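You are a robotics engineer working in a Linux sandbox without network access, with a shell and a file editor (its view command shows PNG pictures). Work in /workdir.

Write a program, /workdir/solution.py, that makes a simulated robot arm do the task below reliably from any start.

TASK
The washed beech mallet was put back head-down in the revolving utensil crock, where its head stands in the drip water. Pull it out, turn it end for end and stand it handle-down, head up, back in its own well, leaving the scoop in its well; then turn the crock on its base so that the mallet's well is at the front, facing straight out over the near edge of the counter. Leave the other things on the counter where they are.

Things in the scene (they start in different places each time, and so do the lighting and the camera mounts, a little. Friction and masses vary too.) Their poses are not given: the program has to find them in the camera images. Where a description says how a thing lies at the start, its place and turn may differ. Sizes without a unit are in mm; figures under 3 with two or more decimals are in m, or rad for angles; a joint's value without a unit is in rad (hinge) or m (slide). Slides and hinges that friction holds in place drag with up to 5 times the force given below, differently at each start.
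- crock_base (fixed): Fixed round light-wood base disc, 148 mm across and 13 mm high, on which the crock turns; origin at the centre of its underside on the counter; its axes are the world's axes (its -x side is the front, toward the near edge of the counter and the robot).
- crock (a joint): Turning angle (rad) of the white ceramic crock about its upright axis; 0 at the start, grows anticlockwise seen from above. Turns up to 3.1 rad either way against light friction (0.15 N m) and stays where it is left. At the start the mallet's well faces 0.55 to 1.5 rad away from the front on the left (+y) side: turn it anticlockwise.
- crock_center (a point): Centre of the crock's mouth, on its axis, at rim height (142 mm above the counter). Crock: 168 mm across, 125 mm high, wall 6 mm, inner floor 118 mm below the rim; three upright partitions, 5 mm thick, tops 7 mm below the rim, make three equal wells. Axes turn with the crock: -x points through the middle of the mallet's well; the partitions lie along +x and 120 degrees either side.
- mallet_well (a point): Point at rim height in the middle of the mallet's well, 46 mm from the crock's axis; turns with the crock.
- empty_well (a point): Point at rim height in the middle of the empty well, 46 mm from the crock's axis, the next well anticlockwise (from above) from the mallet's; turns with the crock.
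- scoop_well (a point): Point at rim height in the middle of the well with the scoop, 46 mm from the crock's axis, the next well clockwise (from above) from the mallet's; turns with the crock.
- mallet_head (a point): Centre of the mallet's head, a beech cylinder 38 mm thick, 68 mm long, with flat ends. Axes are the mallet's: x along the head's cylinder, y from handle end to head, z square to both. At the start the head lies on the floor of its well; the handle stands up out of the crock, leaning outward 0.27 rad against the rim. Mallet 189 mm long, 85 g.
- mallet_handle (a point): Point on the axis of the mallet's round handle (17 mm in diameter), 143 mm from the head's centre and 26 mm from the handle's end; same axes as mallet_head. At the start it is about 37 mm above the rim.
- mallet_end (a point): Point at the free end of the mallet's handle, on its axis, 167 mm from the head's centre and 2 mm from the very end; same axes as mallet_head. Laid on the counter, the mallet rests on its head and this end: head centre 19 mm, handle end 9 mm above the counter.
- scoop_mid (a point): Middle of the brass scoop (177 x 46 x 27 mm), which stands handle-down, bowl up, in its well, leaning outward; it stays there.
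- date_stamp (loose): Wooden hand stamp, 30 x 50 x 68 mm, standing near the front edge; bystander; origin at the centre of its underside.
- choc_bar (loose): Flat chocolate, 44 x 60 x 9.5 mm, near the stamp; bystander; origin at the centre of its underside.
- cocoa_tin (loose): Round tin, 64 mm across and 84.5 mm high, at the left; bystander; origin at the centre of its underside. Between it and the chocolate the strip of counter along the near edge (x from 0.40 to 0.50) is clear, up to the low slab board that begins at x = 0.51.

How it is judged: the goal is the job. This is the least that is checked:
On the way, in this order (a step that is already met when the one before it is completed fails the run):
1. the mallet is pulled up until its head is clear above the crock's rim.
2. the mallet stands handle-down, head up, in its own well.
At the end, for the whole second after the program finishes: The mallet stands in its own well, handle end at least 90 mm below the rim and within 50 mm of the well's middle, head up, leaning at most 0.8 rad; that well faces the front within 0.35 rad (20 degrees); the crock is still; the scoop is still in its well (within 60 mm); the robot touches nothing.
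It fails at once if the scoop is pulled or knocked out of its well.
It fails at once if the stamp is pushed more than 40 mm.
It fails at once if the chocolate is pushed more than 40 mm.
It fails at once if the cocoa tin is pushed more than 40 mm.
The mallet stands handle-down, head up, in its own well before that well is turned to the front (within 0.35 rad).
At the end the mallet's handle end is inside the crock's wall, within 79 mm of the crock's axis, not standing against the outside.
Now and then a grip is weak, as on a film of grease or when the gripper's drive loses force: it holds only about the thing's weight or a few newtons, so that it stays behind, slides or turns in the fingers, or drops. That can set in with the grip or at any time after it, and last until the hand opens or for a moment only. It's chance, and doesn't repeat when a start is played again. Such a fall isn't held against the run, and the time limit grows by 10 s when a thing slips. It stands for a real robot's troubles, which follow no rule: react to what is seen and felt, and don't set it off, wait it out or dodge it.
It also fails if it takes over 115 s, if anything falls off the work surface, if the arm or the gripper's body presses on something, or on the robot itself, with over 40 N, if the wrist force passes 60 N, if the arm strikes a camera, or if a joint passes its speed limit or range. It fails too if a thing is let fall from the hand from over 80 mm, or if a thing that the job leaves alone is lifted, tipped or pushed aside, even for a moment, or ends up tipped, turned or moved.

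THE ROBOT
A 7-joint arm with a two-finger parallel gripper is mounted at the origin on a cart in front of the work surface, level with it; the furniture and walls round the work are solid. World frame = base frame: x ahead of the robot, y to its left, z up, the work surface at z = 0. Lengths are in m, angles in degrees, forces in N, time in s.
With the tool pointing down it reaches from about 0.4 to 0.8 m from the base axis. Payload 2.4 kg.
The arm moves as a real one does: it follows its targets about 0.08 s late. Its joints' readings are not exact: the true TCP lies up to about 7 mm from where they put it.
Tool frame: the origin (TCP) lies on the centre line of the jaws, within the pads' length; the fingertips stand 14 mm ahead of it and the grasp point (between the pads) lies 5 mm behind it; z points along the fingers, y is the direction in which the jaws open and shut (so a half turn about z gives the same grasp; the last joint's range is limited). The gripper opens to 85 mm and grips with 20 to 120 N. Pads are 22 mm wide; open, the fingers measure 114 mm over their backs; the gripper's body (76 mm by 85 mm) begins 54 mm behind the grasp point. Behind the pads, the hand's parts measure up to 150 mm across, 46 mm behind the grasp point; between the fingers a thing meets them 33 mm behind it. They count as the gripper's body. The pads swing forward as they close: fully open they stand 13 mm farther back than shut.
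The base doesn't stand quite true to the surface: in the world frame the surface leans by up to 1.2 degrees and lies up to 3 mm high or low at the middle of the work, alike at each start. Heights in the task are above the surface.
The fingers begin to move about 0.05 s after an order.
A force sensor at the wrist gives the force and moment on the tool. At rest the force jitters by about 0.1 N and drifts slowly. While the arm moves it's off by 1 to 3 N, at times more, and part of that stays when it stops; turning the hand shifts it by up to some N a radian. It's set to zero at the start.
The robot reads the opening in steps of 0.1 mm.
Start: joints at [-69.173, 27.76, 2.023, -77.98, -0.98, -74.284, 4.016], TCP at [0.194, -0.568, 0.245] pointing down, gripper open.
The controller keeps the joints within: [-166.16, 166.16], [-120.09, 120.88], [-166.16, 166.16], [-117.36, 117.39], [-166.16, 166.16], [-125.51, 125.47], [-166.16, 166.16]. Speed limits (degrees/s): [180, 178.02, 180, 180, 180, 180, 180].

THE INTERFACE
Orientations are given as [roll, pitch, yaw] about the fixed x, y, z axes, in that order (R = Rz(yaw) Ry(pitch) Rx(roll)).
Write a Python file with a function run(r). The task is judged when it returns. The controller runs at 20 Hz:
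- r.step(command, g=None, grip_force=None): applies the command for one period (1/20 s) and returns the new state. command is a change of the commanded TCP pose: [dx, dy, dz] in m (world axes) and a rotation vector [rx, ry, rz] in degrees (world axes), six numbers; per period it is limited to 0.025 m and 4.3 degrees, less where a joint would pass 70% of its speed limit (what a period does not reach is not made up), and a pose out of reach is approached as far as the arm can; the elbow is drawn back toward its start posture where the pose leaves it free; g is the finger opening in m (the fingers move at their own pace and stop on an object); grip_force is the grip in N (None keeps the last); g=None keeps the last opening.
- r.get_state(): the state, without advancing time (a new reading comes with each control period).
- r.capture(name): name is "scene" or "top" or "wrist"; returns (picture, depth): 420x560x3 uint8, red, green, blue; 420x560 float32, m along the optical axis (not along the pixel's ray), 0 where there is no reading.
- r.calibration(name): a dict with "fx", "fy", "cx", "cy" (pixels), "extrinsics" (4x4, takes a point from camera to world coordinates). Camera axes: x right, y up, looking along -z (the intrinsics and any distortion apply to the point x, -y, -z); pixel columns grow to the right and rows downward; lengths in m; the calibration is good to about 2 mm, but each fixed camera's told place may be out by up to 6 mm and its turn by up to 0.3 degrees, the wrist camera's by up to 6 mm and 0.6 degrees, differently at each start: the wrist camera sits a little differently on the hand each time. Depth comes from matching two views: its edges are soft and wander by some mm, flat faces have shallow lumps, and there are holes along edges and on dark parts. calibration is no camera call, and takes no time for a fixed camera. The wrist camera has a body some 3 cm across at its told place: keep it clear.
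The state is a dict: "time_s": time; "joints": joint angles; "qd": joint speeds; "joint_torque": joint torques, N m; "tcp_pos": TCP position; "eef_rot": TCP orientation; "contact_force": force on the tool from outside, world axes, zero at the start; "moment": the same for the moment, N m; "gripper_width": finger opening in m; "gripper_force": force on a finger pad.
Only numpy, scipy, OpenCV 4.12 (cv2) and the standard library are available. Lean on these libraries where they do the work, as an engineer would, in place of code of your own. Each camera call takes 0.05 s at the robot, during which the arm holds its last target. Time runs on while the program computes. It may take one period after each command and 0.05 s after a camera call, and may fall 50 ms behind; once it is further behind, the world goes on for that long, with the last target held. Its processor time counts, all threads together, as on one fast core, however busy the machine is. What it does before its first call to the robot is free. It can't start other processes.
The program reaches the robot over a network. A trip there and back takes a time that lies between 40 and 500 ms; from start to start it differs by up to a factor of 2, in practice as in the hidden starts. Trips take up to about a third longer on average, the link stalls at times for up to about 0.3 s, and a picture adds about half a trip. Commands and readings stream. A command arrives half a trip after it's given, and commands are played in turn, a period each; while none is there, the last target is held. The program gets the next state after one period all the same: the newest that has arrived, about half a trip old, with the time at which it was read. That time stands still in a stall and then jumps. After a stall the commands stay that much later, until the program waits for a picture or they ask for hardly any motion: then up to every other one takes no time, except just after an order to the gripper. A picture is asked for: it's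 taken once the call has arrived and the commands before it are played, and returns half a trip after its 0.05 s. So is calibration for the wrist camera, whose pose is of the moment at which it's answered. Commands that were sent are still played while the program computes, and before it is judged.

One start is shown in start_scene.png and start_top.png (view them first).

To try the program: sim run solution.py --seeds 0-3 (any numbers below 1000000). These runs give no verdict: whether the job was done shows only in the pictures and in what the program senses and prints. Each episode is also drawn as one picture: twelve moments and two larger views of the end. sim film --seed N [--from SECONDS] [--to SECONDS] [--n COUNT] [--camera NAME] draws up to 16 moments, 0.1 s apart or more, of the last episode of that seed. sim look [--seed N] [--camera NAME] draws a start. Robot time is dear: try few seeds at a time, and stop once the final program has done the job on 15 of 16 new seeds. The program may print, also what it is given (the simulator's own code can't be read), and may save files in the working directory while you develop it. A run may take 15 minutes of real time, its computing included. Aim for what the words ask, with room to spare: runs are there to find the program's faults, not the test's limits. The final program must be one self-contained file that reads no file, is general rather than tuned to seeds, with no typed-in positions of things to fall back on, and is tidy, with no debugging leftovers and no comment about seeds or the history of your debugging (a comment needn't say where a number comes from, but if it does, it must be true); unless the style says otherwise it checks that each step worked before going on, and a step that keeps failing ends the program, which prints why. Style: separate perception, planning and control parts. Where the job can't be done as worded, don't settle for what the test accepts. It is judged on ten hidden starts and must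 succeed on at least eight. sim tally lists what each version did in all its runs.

View /workdir/start_scene.png

View /workdir/start_top.png

```bash
cd /workdir; ls -la; sim --help; sim run --help; sim look --help; sim film --help; nproc; python3 -V
```

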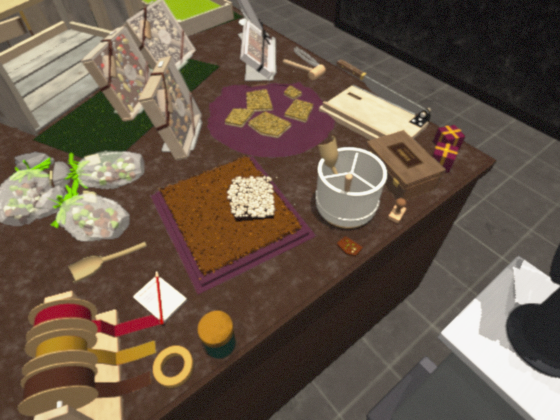

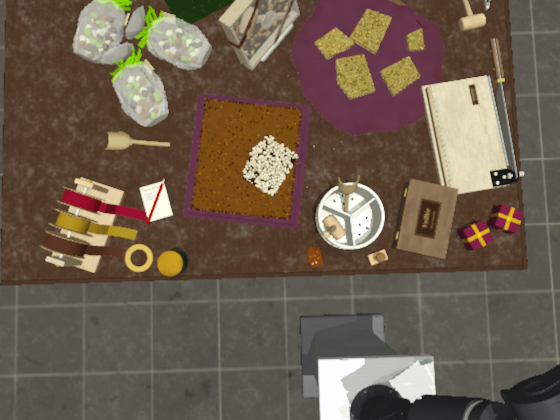

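```text
total 724
drwxr-xr-x  3 agent agent   4096 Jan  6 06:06 .
drwxr-xr-x 23 root  root    4096 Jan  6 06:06 ..
drwxr-xr-x  2 agent agent   4096 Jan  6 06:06 pics
-rw-r--r--  1 agent agent 402086 Jan  1  1970 start_scene.png
-rw-r--r--  1 agent agent 320285 Jan  1  1970 start_top.png
usage: sim [-h] {run,look,film,tally} ...

positional arguments:
  {run,look,film,tally}

options:
  -h, --help            show this help message and exit
usage: sim run [-h] [--seeds SEEDS] [--film] program

positional arguments:
  program

options:
  -h, --help     show this help message and exit
  --seeds SEEDS
  --film
usage: sim look [-h] [--seed SEED] [--camera CAMERA]

options:
  -h, --help       show this help message and exit
  --seed SEED
  --camera CAMERA
usage: sim film [-h] [--seed SEED] [--from START] [--to STOP] [--n N]
                [--camera CAMERA]

options:
  -h, --help       show this help message and exit
  --seed SEED
  --from START
  --to STOP
  --n N
  --camera CAMERA
4
Python 3.13.15
```

```bash
cd /workdir; mkdir -p data; cat > probe.py <<'E'
import numpy as np, pickle, time
def run(r):
    d={}
    for n in ("scene","top","wrist"):
        d[n]=(r.capture(n), r.calibration(n))
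        print(n,d[n][1])
    d['s']=r.get_state(); print(d['s'])
    pickle.dump(d,open('/workdir/data/p%d.pkl'%int(abs(d['top'][1]['extrinsics'][0][3])*1e6),'wb'))
E
sim run probe.py --seeds 0-3; ls -lt data pics
```

```text
seed 0: ran (3.07 s)
  peaks (forces smoothed over 0.04 s; joint_speed as a share of its limit): {'wrist_N': 0.02, 'joint_speed': 0.0}
  printed:
    scene {'fx': 374.7139319730148, 'fy': 374.7139319730148, 'cx': 285.7419472928981, 'cy': 207.42067415543977, 'extrinsics': array([[-0.66642902,  0.55766854, -0.49485165,  0.10997059],
           [-0.744923  , -0.52565497,  0.41082427,  0.59801173],
           [-0.03101746,  0.64241159,  0.76573185,  0.80168439],
           [ 0.        ,  0.        ,  0.        ,  1.        ]])}
    top {'fx': 525.5597655784918, 'fy': 525.5597655784918, 'cx': 281.1211361739514, 'cy': 203.93548506577133, 'extrinsics': array([[ 0.00269502,  0.99702921, -0.07697724,  0.47034761],
           [-0.99991095,  0.00168068, -0.0132388 ,  0.25535729],
           [-0.01307009,  0.07700607,  0.99694495,  1.45083048],
           [ 0.        ,  0.        ,  0.        ,  1.        ]])}
    wrist {'fx': 464.0223023626306, 'fy': 464.0223023626306, 'cx': 286.60900200637843, 'cy': 206.32372595585318, 'extrinsics': array([[-0.94611329,  0.30671023,  0.10391574,  0.21140411],
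           [-0.32383282, -0.89468721, -0.3076802 , -0.65060752],
           [-0.00139658, -0.32475165,  0.9457983 ,  0.37404401],
           [ 0.        ,  0.        ,  0.        ,  1.        ]])}
    {'time_s': 1.6333, 'joints': array([-69.1719567 ,  27.75972313,   2.02671986, -77.97969711,
            -0.97438227, -74.28467682,   4.01649732]), 'qd': array([-0.06204174,  0.02701693,  0.10326391, -0.06418329, -0.14716907,
           -0.03495979, -0.05187107]), 'joint_torque': array([-3.26317242e-01, -3.86639308e+01, -1.63377533e+00,  1.67360437e+01,
           -6.63411441e-01,  3.25666713e-02,  1.42588103e-02]), 'tcp_pos': array([ 0.19438865, -0.56761017,  0.2452535 ]), 'eef_rot': array([-1.79994612e+02,  7.52627451e-03, -7.10958570e+01]), 'contact_force': array([-0.05177711, -0.05889531,  0.03956706]), 'moment': array([-0.01607814, -0.0083958 , -0.00849102]), 'gripper_force': 0.0, 'gripper_width': 0.085384}
seed 1: ran (2.88 s)
  peaks (forces smoothed over 0.04 s; joint_speed as a share of its limit): {'wrist_N': 0.02, 'joint_speed': 0.0}
  printed:
    scene {'fx': 374.7139319730148, 'fy': 374.7139319730148, 'cx': 285.7419472928981, 'cy': 207.42067415543977, 'extrinsics': array([[-0.61881912,  0.5912681 , -0.51717011,  0.12613488],
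           [-0.78533232, -0.48056321,  0.3902719 ,  0.61635513],
           [-0.0177776 ,  0.64765811,  0.76172365,  0.80466205],
           [ 0.        ,  0.        ,  0.        ,  1.        ]])}
    top {'fx': 525.5597655784918, 'fy': 525.5597655784918, 'cx': 281.1211361739514, 'cy': 203.93548506577133, 'extrinsics': array([[-0.0192936 ,  0.99843897, -0.05241544,  0.47013485],
           [-0.99977207, -0.01974558, -0.00811883,  0.24473365],
           [-0.00914113,  0.05224685,  0.99859236,  1.44618979],
           [ 0.        ,  0.        ,  0.        ,  1.        ]])}
    wrist {'fx': 464.0223023626306, 'fy': 464.0223023626306, 'cx': 286.60900200637843, 'cy': 206.32372595585318, 'extrinsics': array([[-0.94611334,  0.30671012,  0.10391556,  0.21140289],
           [-0.32383265, -0.89468731, -0.30768008, -0.65060797],
           [-0.00139666, -0.32475148,  0.94579835,  0.3740454 ],
           [ 0.        ,  0.        ,  0.        ,  1.        ]])}
    {'time_s': 1.4333, 'joints': array([-69.17186823,  27.75996876,   2.02660409, -77.97980104,
            -0.97425   , -74.28459777,   4.01661692]), 'qd': array([ 0.00670594, -0.00399861,  0.0539923 , -0.10226245, -0.015521  ,
           -0.13760462,  0.07949947]), 'joint_torque': array([-3.74239064e-01, -3.86900428e+01, -1.63178386e+00,  1.67635126e+01,
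           -6.54422421e-01,  1.69754059e-02, -1.45048419e-03]), 'tcp_pos': array([ 0.1943889 , -0.56760941,  0.2452502 ]), 'eef_rot': array([-1.79994549e+02,  7.80364072e-03, -7.10960247e+01]), 'contact_force': array([ 0.13109163,  0.04796255, -0.05052813]), 'moment': array([0.00025019, 0.01267561, 0.01145765]), 'gripper_force': 0.0, 'gripper_width': 0.085384}
seed 2: ran (2.62 s)
  peaks (forces smoothed over 0.04 s; joint_speed as a share of its limit): {'wrist_N': 0.02, 'joint_speed': 0.0}
  printed:
    scene {'fx': 374.7139319730148, 'fy': 374.7139319730148, 'cx': 285.7419472928981, 'cy': 207.42067415543977, 'extrinsics': array([[-0.63303942,  0.58746264, -0.50413167,  0.10528492],
           [-0.77400494, -0.49153533,  0.39913579,  0.59758578],
           [-0.01332117,  0.64286909,  0.76586022,  0.81025995],
           [ 0.        ,  0.        ,  0.        ,  1.        ]])}
    top {'fx': 525.5597655784918, 'fy': 525.5597655784918, 'cx': 281.1211361739514, 'cy': 203.93548506577133, 'extrinsics': array([[-0.02936636,  0.9968032 , -0.07430344,  0.45633731],
           [-0.99937374, -0.03074756, -0.0175133 ,  0.23678647],
           [-0.01974197,  0.0737426 ,  0.99708188,  1.47491203],
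           [ 0.        ,  0.        ,  0.        ,  1.        ]])}
    wrist {'fx': 464.0223023626306, 'fy': 464.0223023626306, 'cx': 286.60900200637843, 'cy': 206.32372595585318, 'extrinsics': array([[-0.94611341,  0.30670987,  0.10391565,  0.21140135],
           [-0.32383245, -0.8946874 , -0.30768002, -0.65060763],
           [-0.00139647, -0.32475146,  0.94579836,  0.37404676],
           [ 0.        ,  0.        ,  0.        ,  1.        ]])}
    {'time_s': 1.2167, 'joints': array([-69.1719163 ,  27.75970732,   2.02661694, -77.97983542,
            -0.97456151, -74.28458942,   4.01643479]), 'qd': array([ 0.05143872,  0.15656698, -0.04267444,  0.04918501, -0.03133927,
           -0.02600212, -0.00195299]), 'joint_torque': array([-3.46399849e-01, -3.87307707e+01, -1.64076716e+00,  1.67534855e+01,
           -6.50735893e-01,  8.67204847e-03,  4.30555441e-02]), 'tcp_pos': array([ 0.19438709, -0.56761013,  0.24525294]), 'eef_rot': array([-1.79994835e+02,  7.54768250e-03, -7.10957943e+01]), 'contact_force': array([-0.03462161, -0.01317342, -0.01639152]), 'moment': array([-0.00014587,  0.0019928 ,  0.01107199]), 'gripper_force': 0.0, 'gripper_width': 0.085384}
seed 3: ran (2.53 s)
  peaks (forces smoothed over 0.04 s; joint_speed as a share of its limit): {'wrist_N': 0.02, 'joint_speed': 0.0}
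  printed:
    scene {'fx': 374.7139319730148, 'fy': 374.7139319730148, 'cx': 285.7419472928981, 'cy': 207.42067415543977, 'extrinsics': array([[-0.60774237,  0.61018236, -0.5082585 ,  0.11482738],
           [-0.79412955, -0.46475975,  0.39160776,  0.60919791],
           [ 0.00273406,  0.64161972,  0.76701803,  0.81471788],
           [ 0.        ,  0.        ,  0.        ,  1.        ]])}
    top {'fx': 525.5597655784918, 'fy': 525.5597655784918, 'cx': 281.1211361739514, 'cy': 203.93548506577133, 'extrinsics': array([[-0.01248263,  0.99810859, -0.06019485,  0.47159984],
           [-0.99976063, -0.01353975, -0.01718576,  0.23643472],
           [-0.01796828,  0.05996592,  0.99803869,  1.46986003],
           [ 0.        ,  0.        ,  0.        ,  1.        ]])}
    wrist {'fx': 464.0223023626306, 'fy': 464.0223023626306, 'cx': 286.60900200637843, 'cy': 206.32372595585318, 'extrinsics': array([[-0.94611334,  0.30671011,  0.10391561,  0.21140331],
           [-0.32383267, -0.89468728, -0.30768016, -0.65060715],
           [-0.00139664, -0.32475157,  0.94579832,  0.37404486],
           [ 0.        ,  0.        ,  0.        ,  1.        ]])}
    {'time_s': 1.125, 'joints': array([-69.17175694,  27.75988285,   2.02682531, -77.97985474,
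            -0.97435478, -74.28473963,   4.01636491]), 'qd': array([ 0.05143209,  0.05730142, -0.01813587, -0.13542184, -0.01104295,
            0.03550435,  0.03580386]), 'joint_torque': array([-3.34150123e-01, -3.87468199e+01, -1.65075348e+00,  1.67096363e+01,
           -6.78357545e-01,  2.64299963e-02, -3.34604012e-02]), 'tcp_pos': array([ 0.19439118, -0.56760781,  0.24525064]), 'eef_rot': array([-1.79994557e+02,  7.90930800e-03, -7.10954363e+01]), 'contact_force': array([ 0.03769337,  0.03714338, -0.04877714]), 'moment': array([ 0.00034211, -0.00269202,  0.02982767]), 'gripper_force': 0.0, 'gripper_width': 0.085384}
4 run
data:
total 19312
-rw-r--r-- 1 agent agent 4940985 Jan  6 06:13 p470134.pkl
-rw-r--r-- 1 agent agent 4940985 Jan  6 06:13 p470347.pkl
-rw-r--r-- 1 agent agent 4940985 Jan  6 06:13 p471599.pkl
-rw-r--r-- 1 agent agent 4940985 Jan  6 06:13 p456337.pkl

pics:
total 0
```

```bash
cd /workdir; python3 -c "import matplotlib" ; cat > v.py <<'E'
import pickle,numpy as np,cv2
fs=['p470347','p470134','p456337','p471599']
def cloud(d,c):
    v,u=np.indices(d.shape)
    P=np.stack([(u-c['cx'])/c['fx']*d,-(v-c['cy'])/c['fy']*d,-d],-1)
    E=c['extrinsics'];return P@E[:3,:3].T+E[:3,3]
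rows=[];rows2=[]
for f in fs:
    D=pickle.load(open('data/'+f+'.pkl','rb'))
    (im,d),c=D['top'];P=cloud(d,c)
    h=cv2.applyColorMap(np.clip((P[...,2]+.02)/.25*255,0,255).astype('u1'),cv2.COLORMAP_TURBO);h[d==0]=0
    rows.append(cv2.resize(np.hstack([im[140:300,130:450,::-1],h[140:300,130:450]]),None,fx=2.5,fy=2.5,interpolation=cv2.INTER_CUBIC))
    (im,d),c=D['scene'];P=cloud(d,c)
    h=cv2.applyColorMap(np.clip((P[...,2]+.02)/.25*255,0,255).astype('u1'),cv2.COLORMAP_TURBO);h[d==0]=0
    rows2.append(np.hstack([im[...,::-1],h,D['wrist'][0][0][...,::-1]]))
cv2.imwrite('a.png',np.vstack(rows));cv2.imwrite('b.png',np.vstack(rows2))
from scipy.spatial.transform import Rotation as R
s=D['s'];Rt=R.from_euler('xyz',s['eef_rot'],degrees=True).as_matrix();E=D['wrist'][1]['extrinsics']
print(Rt.T@E[:3,:3],Rt.T@(E[:3,3]-s['tcp_pos']))
E
python3 v.py
```

View /workdir/a.png

View /workdir/b.png

```text
[[-1.68700790e-04  9.45844130e-01  3.24621093e-01]
 [ 9.99999139e-01 -2.62981526e-04  1.28593054e-03]
 [ 1.30165920e-03  3.24621030e-01 -9.45843270e-01]] [ 0.08401634  0.01078446 -0.12880684]
Traceback (most recent call last):
  File "<string>", line 1, in <module>
    import matplotlib
ModuleNotFoundError: No module named 'matplotlib'
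```

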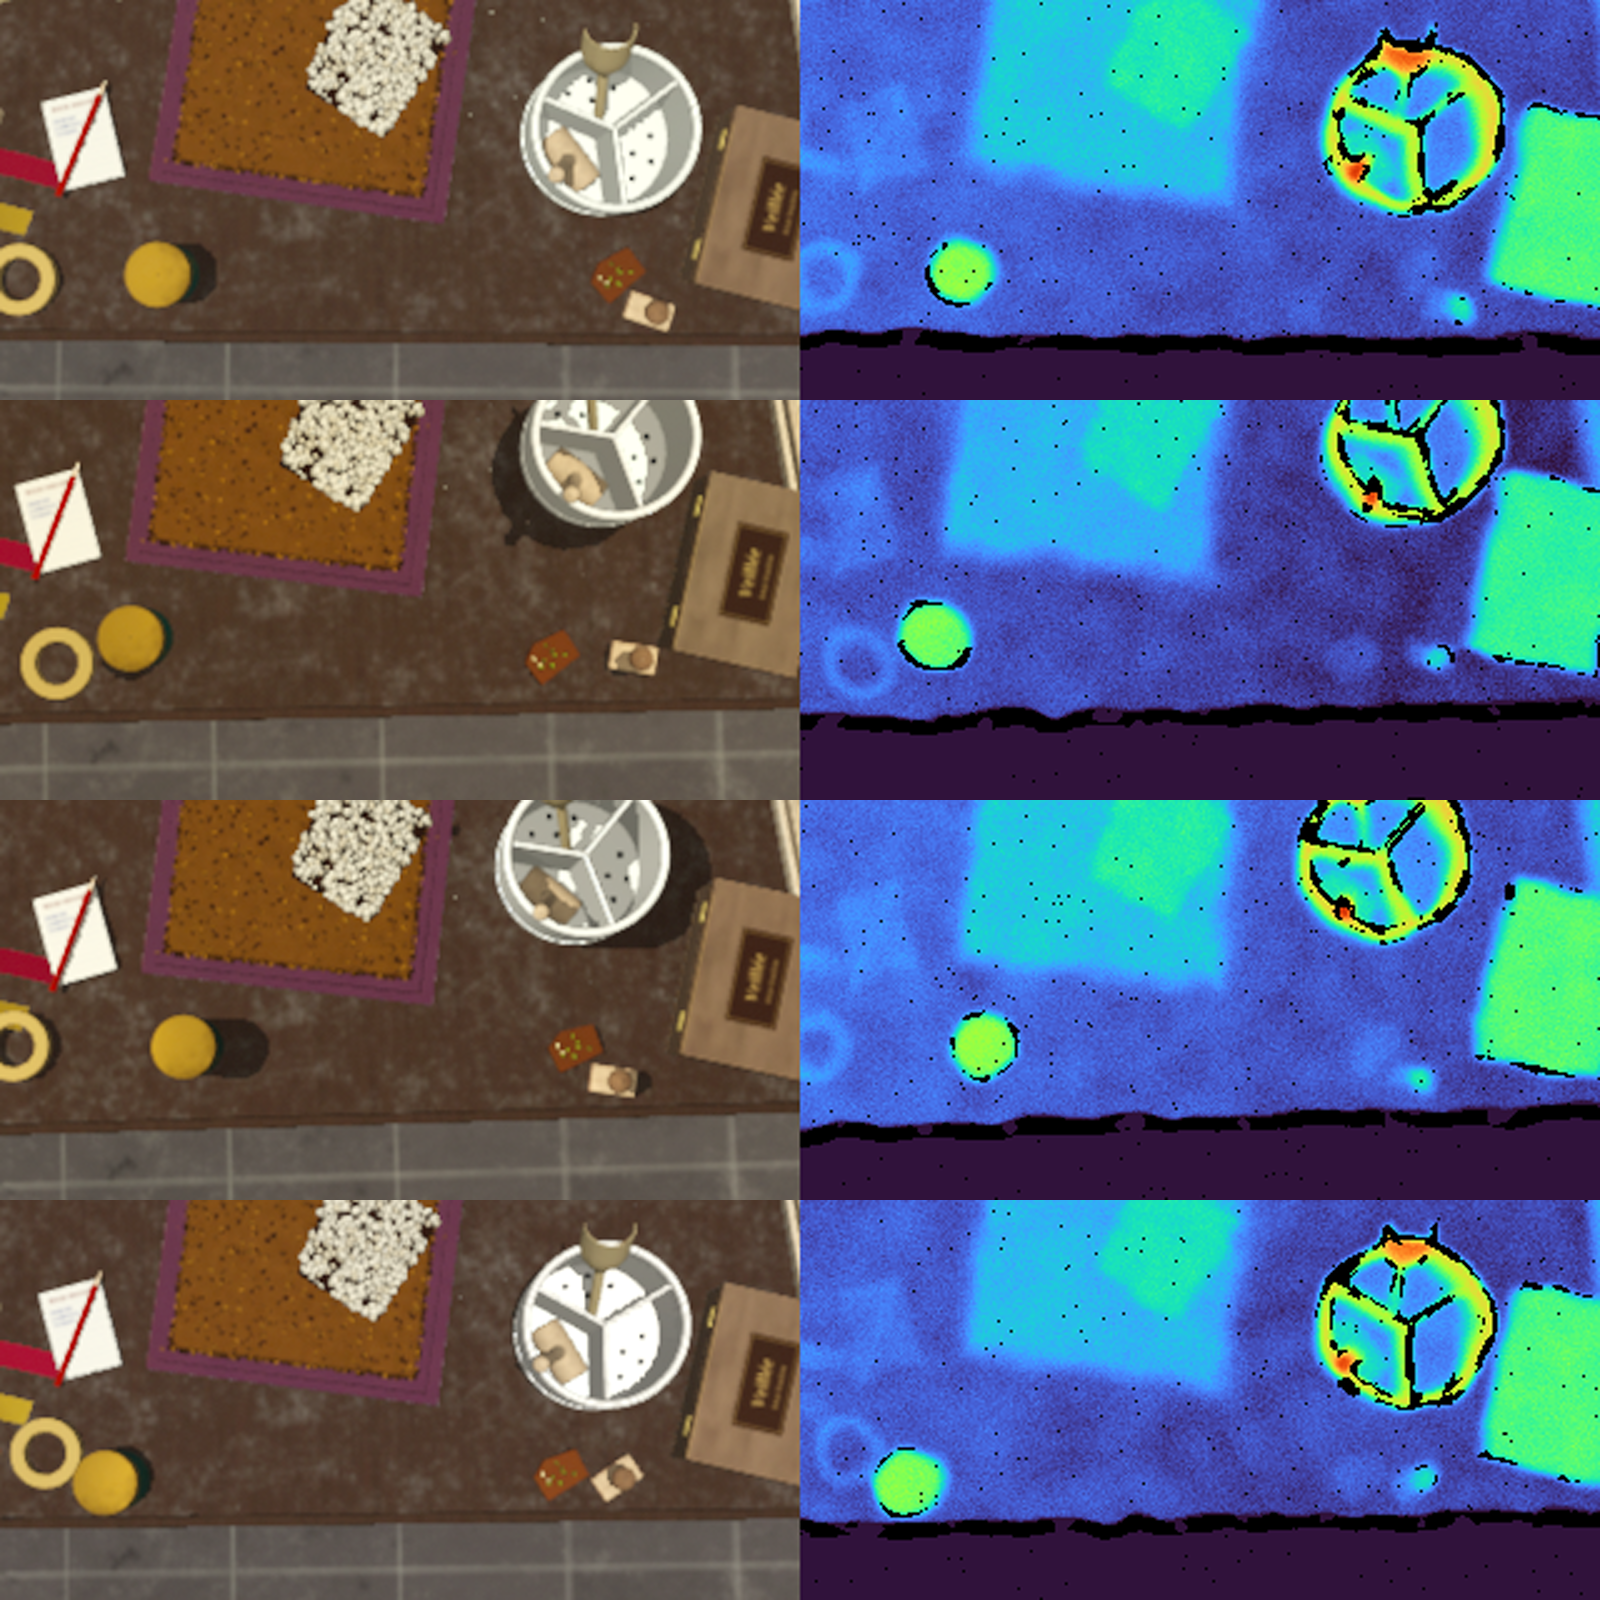

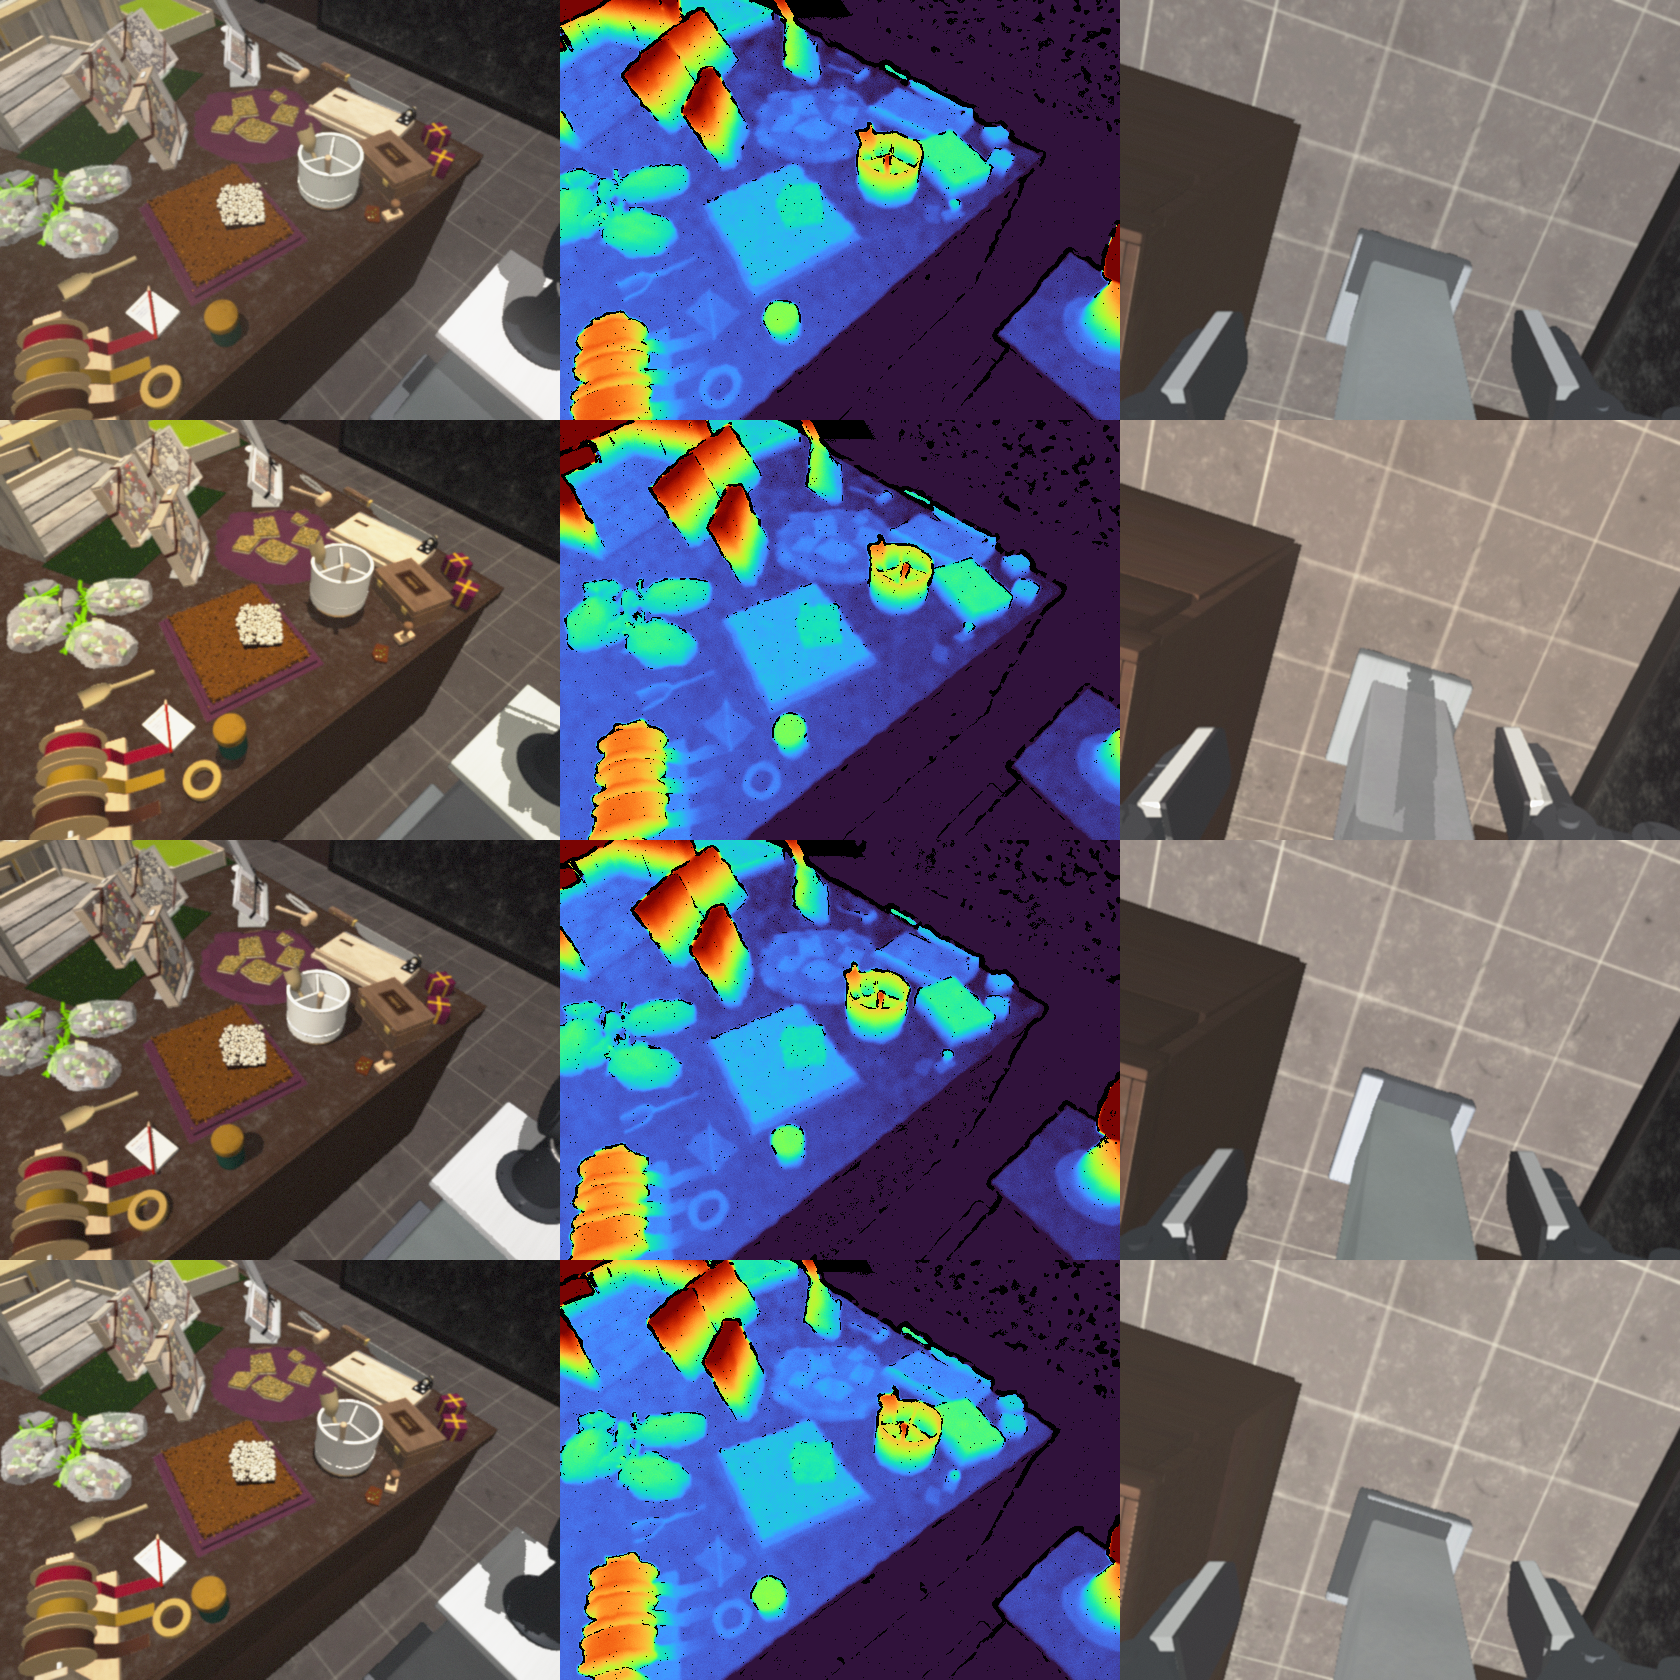

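```bash
cd /workdir; cat > v2.py <<'E'
import pickle,numpy as np,cv2
from scipy.spatial.transform import Rotation as R
fs=['p470347','p470134','p456337','p471599']
def cloud(d,c):
    v,u=np.indices(d.shape)
    P=np.stack([(u-c['cx'])/c['fx']*d,-(v-c['cy'])/c['fy']*d,-d],-1)
    E=c['extrinsics'];return P@E[:3,:3].T+E[:3,3]
rows=[];fr=[]
for f in fs:
    D=pickle.load(open('data/'+f+'.pkl','rb'))
    (im,d),c=D['top'];P=cloud(d,c)
    o=np.zeros((500,900,3),'u1');m=(d>0)&(P[...,2]>-.05)
    p=P[m];col=im[m][:,::-1]
    for i in np.argsort(p[:,2]): cv2.circle(o,(int((.6-p[i,1])*1000),int((.85-p[i,0])*1000)),2,col[i].tolist(),-1)
    for y in np.arange(-.2,.6,.1): u=int(round((.6-y)*1000));cv2.line(o,(u,0),(u,500),(0,255,0));cv2.putText(o,'%.1f'%y,(u,495),0,.5,(255,255,255))
    for x in np.arange(.4,.85,.1): u=int(round((.85-x)*1000));cv2.line(o,(0,u),(900,u),(0,255,0));cv2.putText(o,'%.1f'%x,(0,u),0,.5,(255,255,255))
    rows.append(o)
    (im,d),c=D['wrist'];P=cloud(d,c);s=D['s'];Rt=R.from_euler('xyz',s['eef_rot'],degrees=True).as_matrix()
    T=(P-s['tcp_pos'])@Rt;m=(d>0)&(d<.25);print(m.sum(),d[d>0].min())
    o=np.zeros((400,1700,3),'u1')+40
    for p,cc in zip(T[m],im[m]):
        cv2.circle(o,(int(400+p[1]*5000),int(100-p[2]*5000)),1,cc[::-1].tolist(),-1)
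        cv2.circle(o,(int(950+p[0]*5000),int(100-p[2]*5000)),1,cc[::-1].tolist(),-1)
    for u in (400-213,400+213,950-55,950+55):cv2.line(o,(u,0),(u,400),(0,255,0))
    cv2.line(o,(0,95),(1100,95),(0,255,0))
    o[:140,1140:]=im[280:,:,::-1];h=cv2.applyColorMap(np.clip((d-.1)/.08*255,0,255).astype('u1'),cv2.COLORMAP_TURBO);h[d==0]=0;o[140:280,1140:]=h[280:]
    fr.append(o)
cv2.imwrite('a.png',np.vstack([np.hstack(rows[:2]),np.hstack(rows[2:])]));cv2.imwrite('b.png',np.vstack(fr))
E
python3 v2.py
```

View /workdir/a.png

View /workdir/b.png

```text
15670 0.09761359
16113 0.094791904
15857 0.09807468
18328 0.09301733
```

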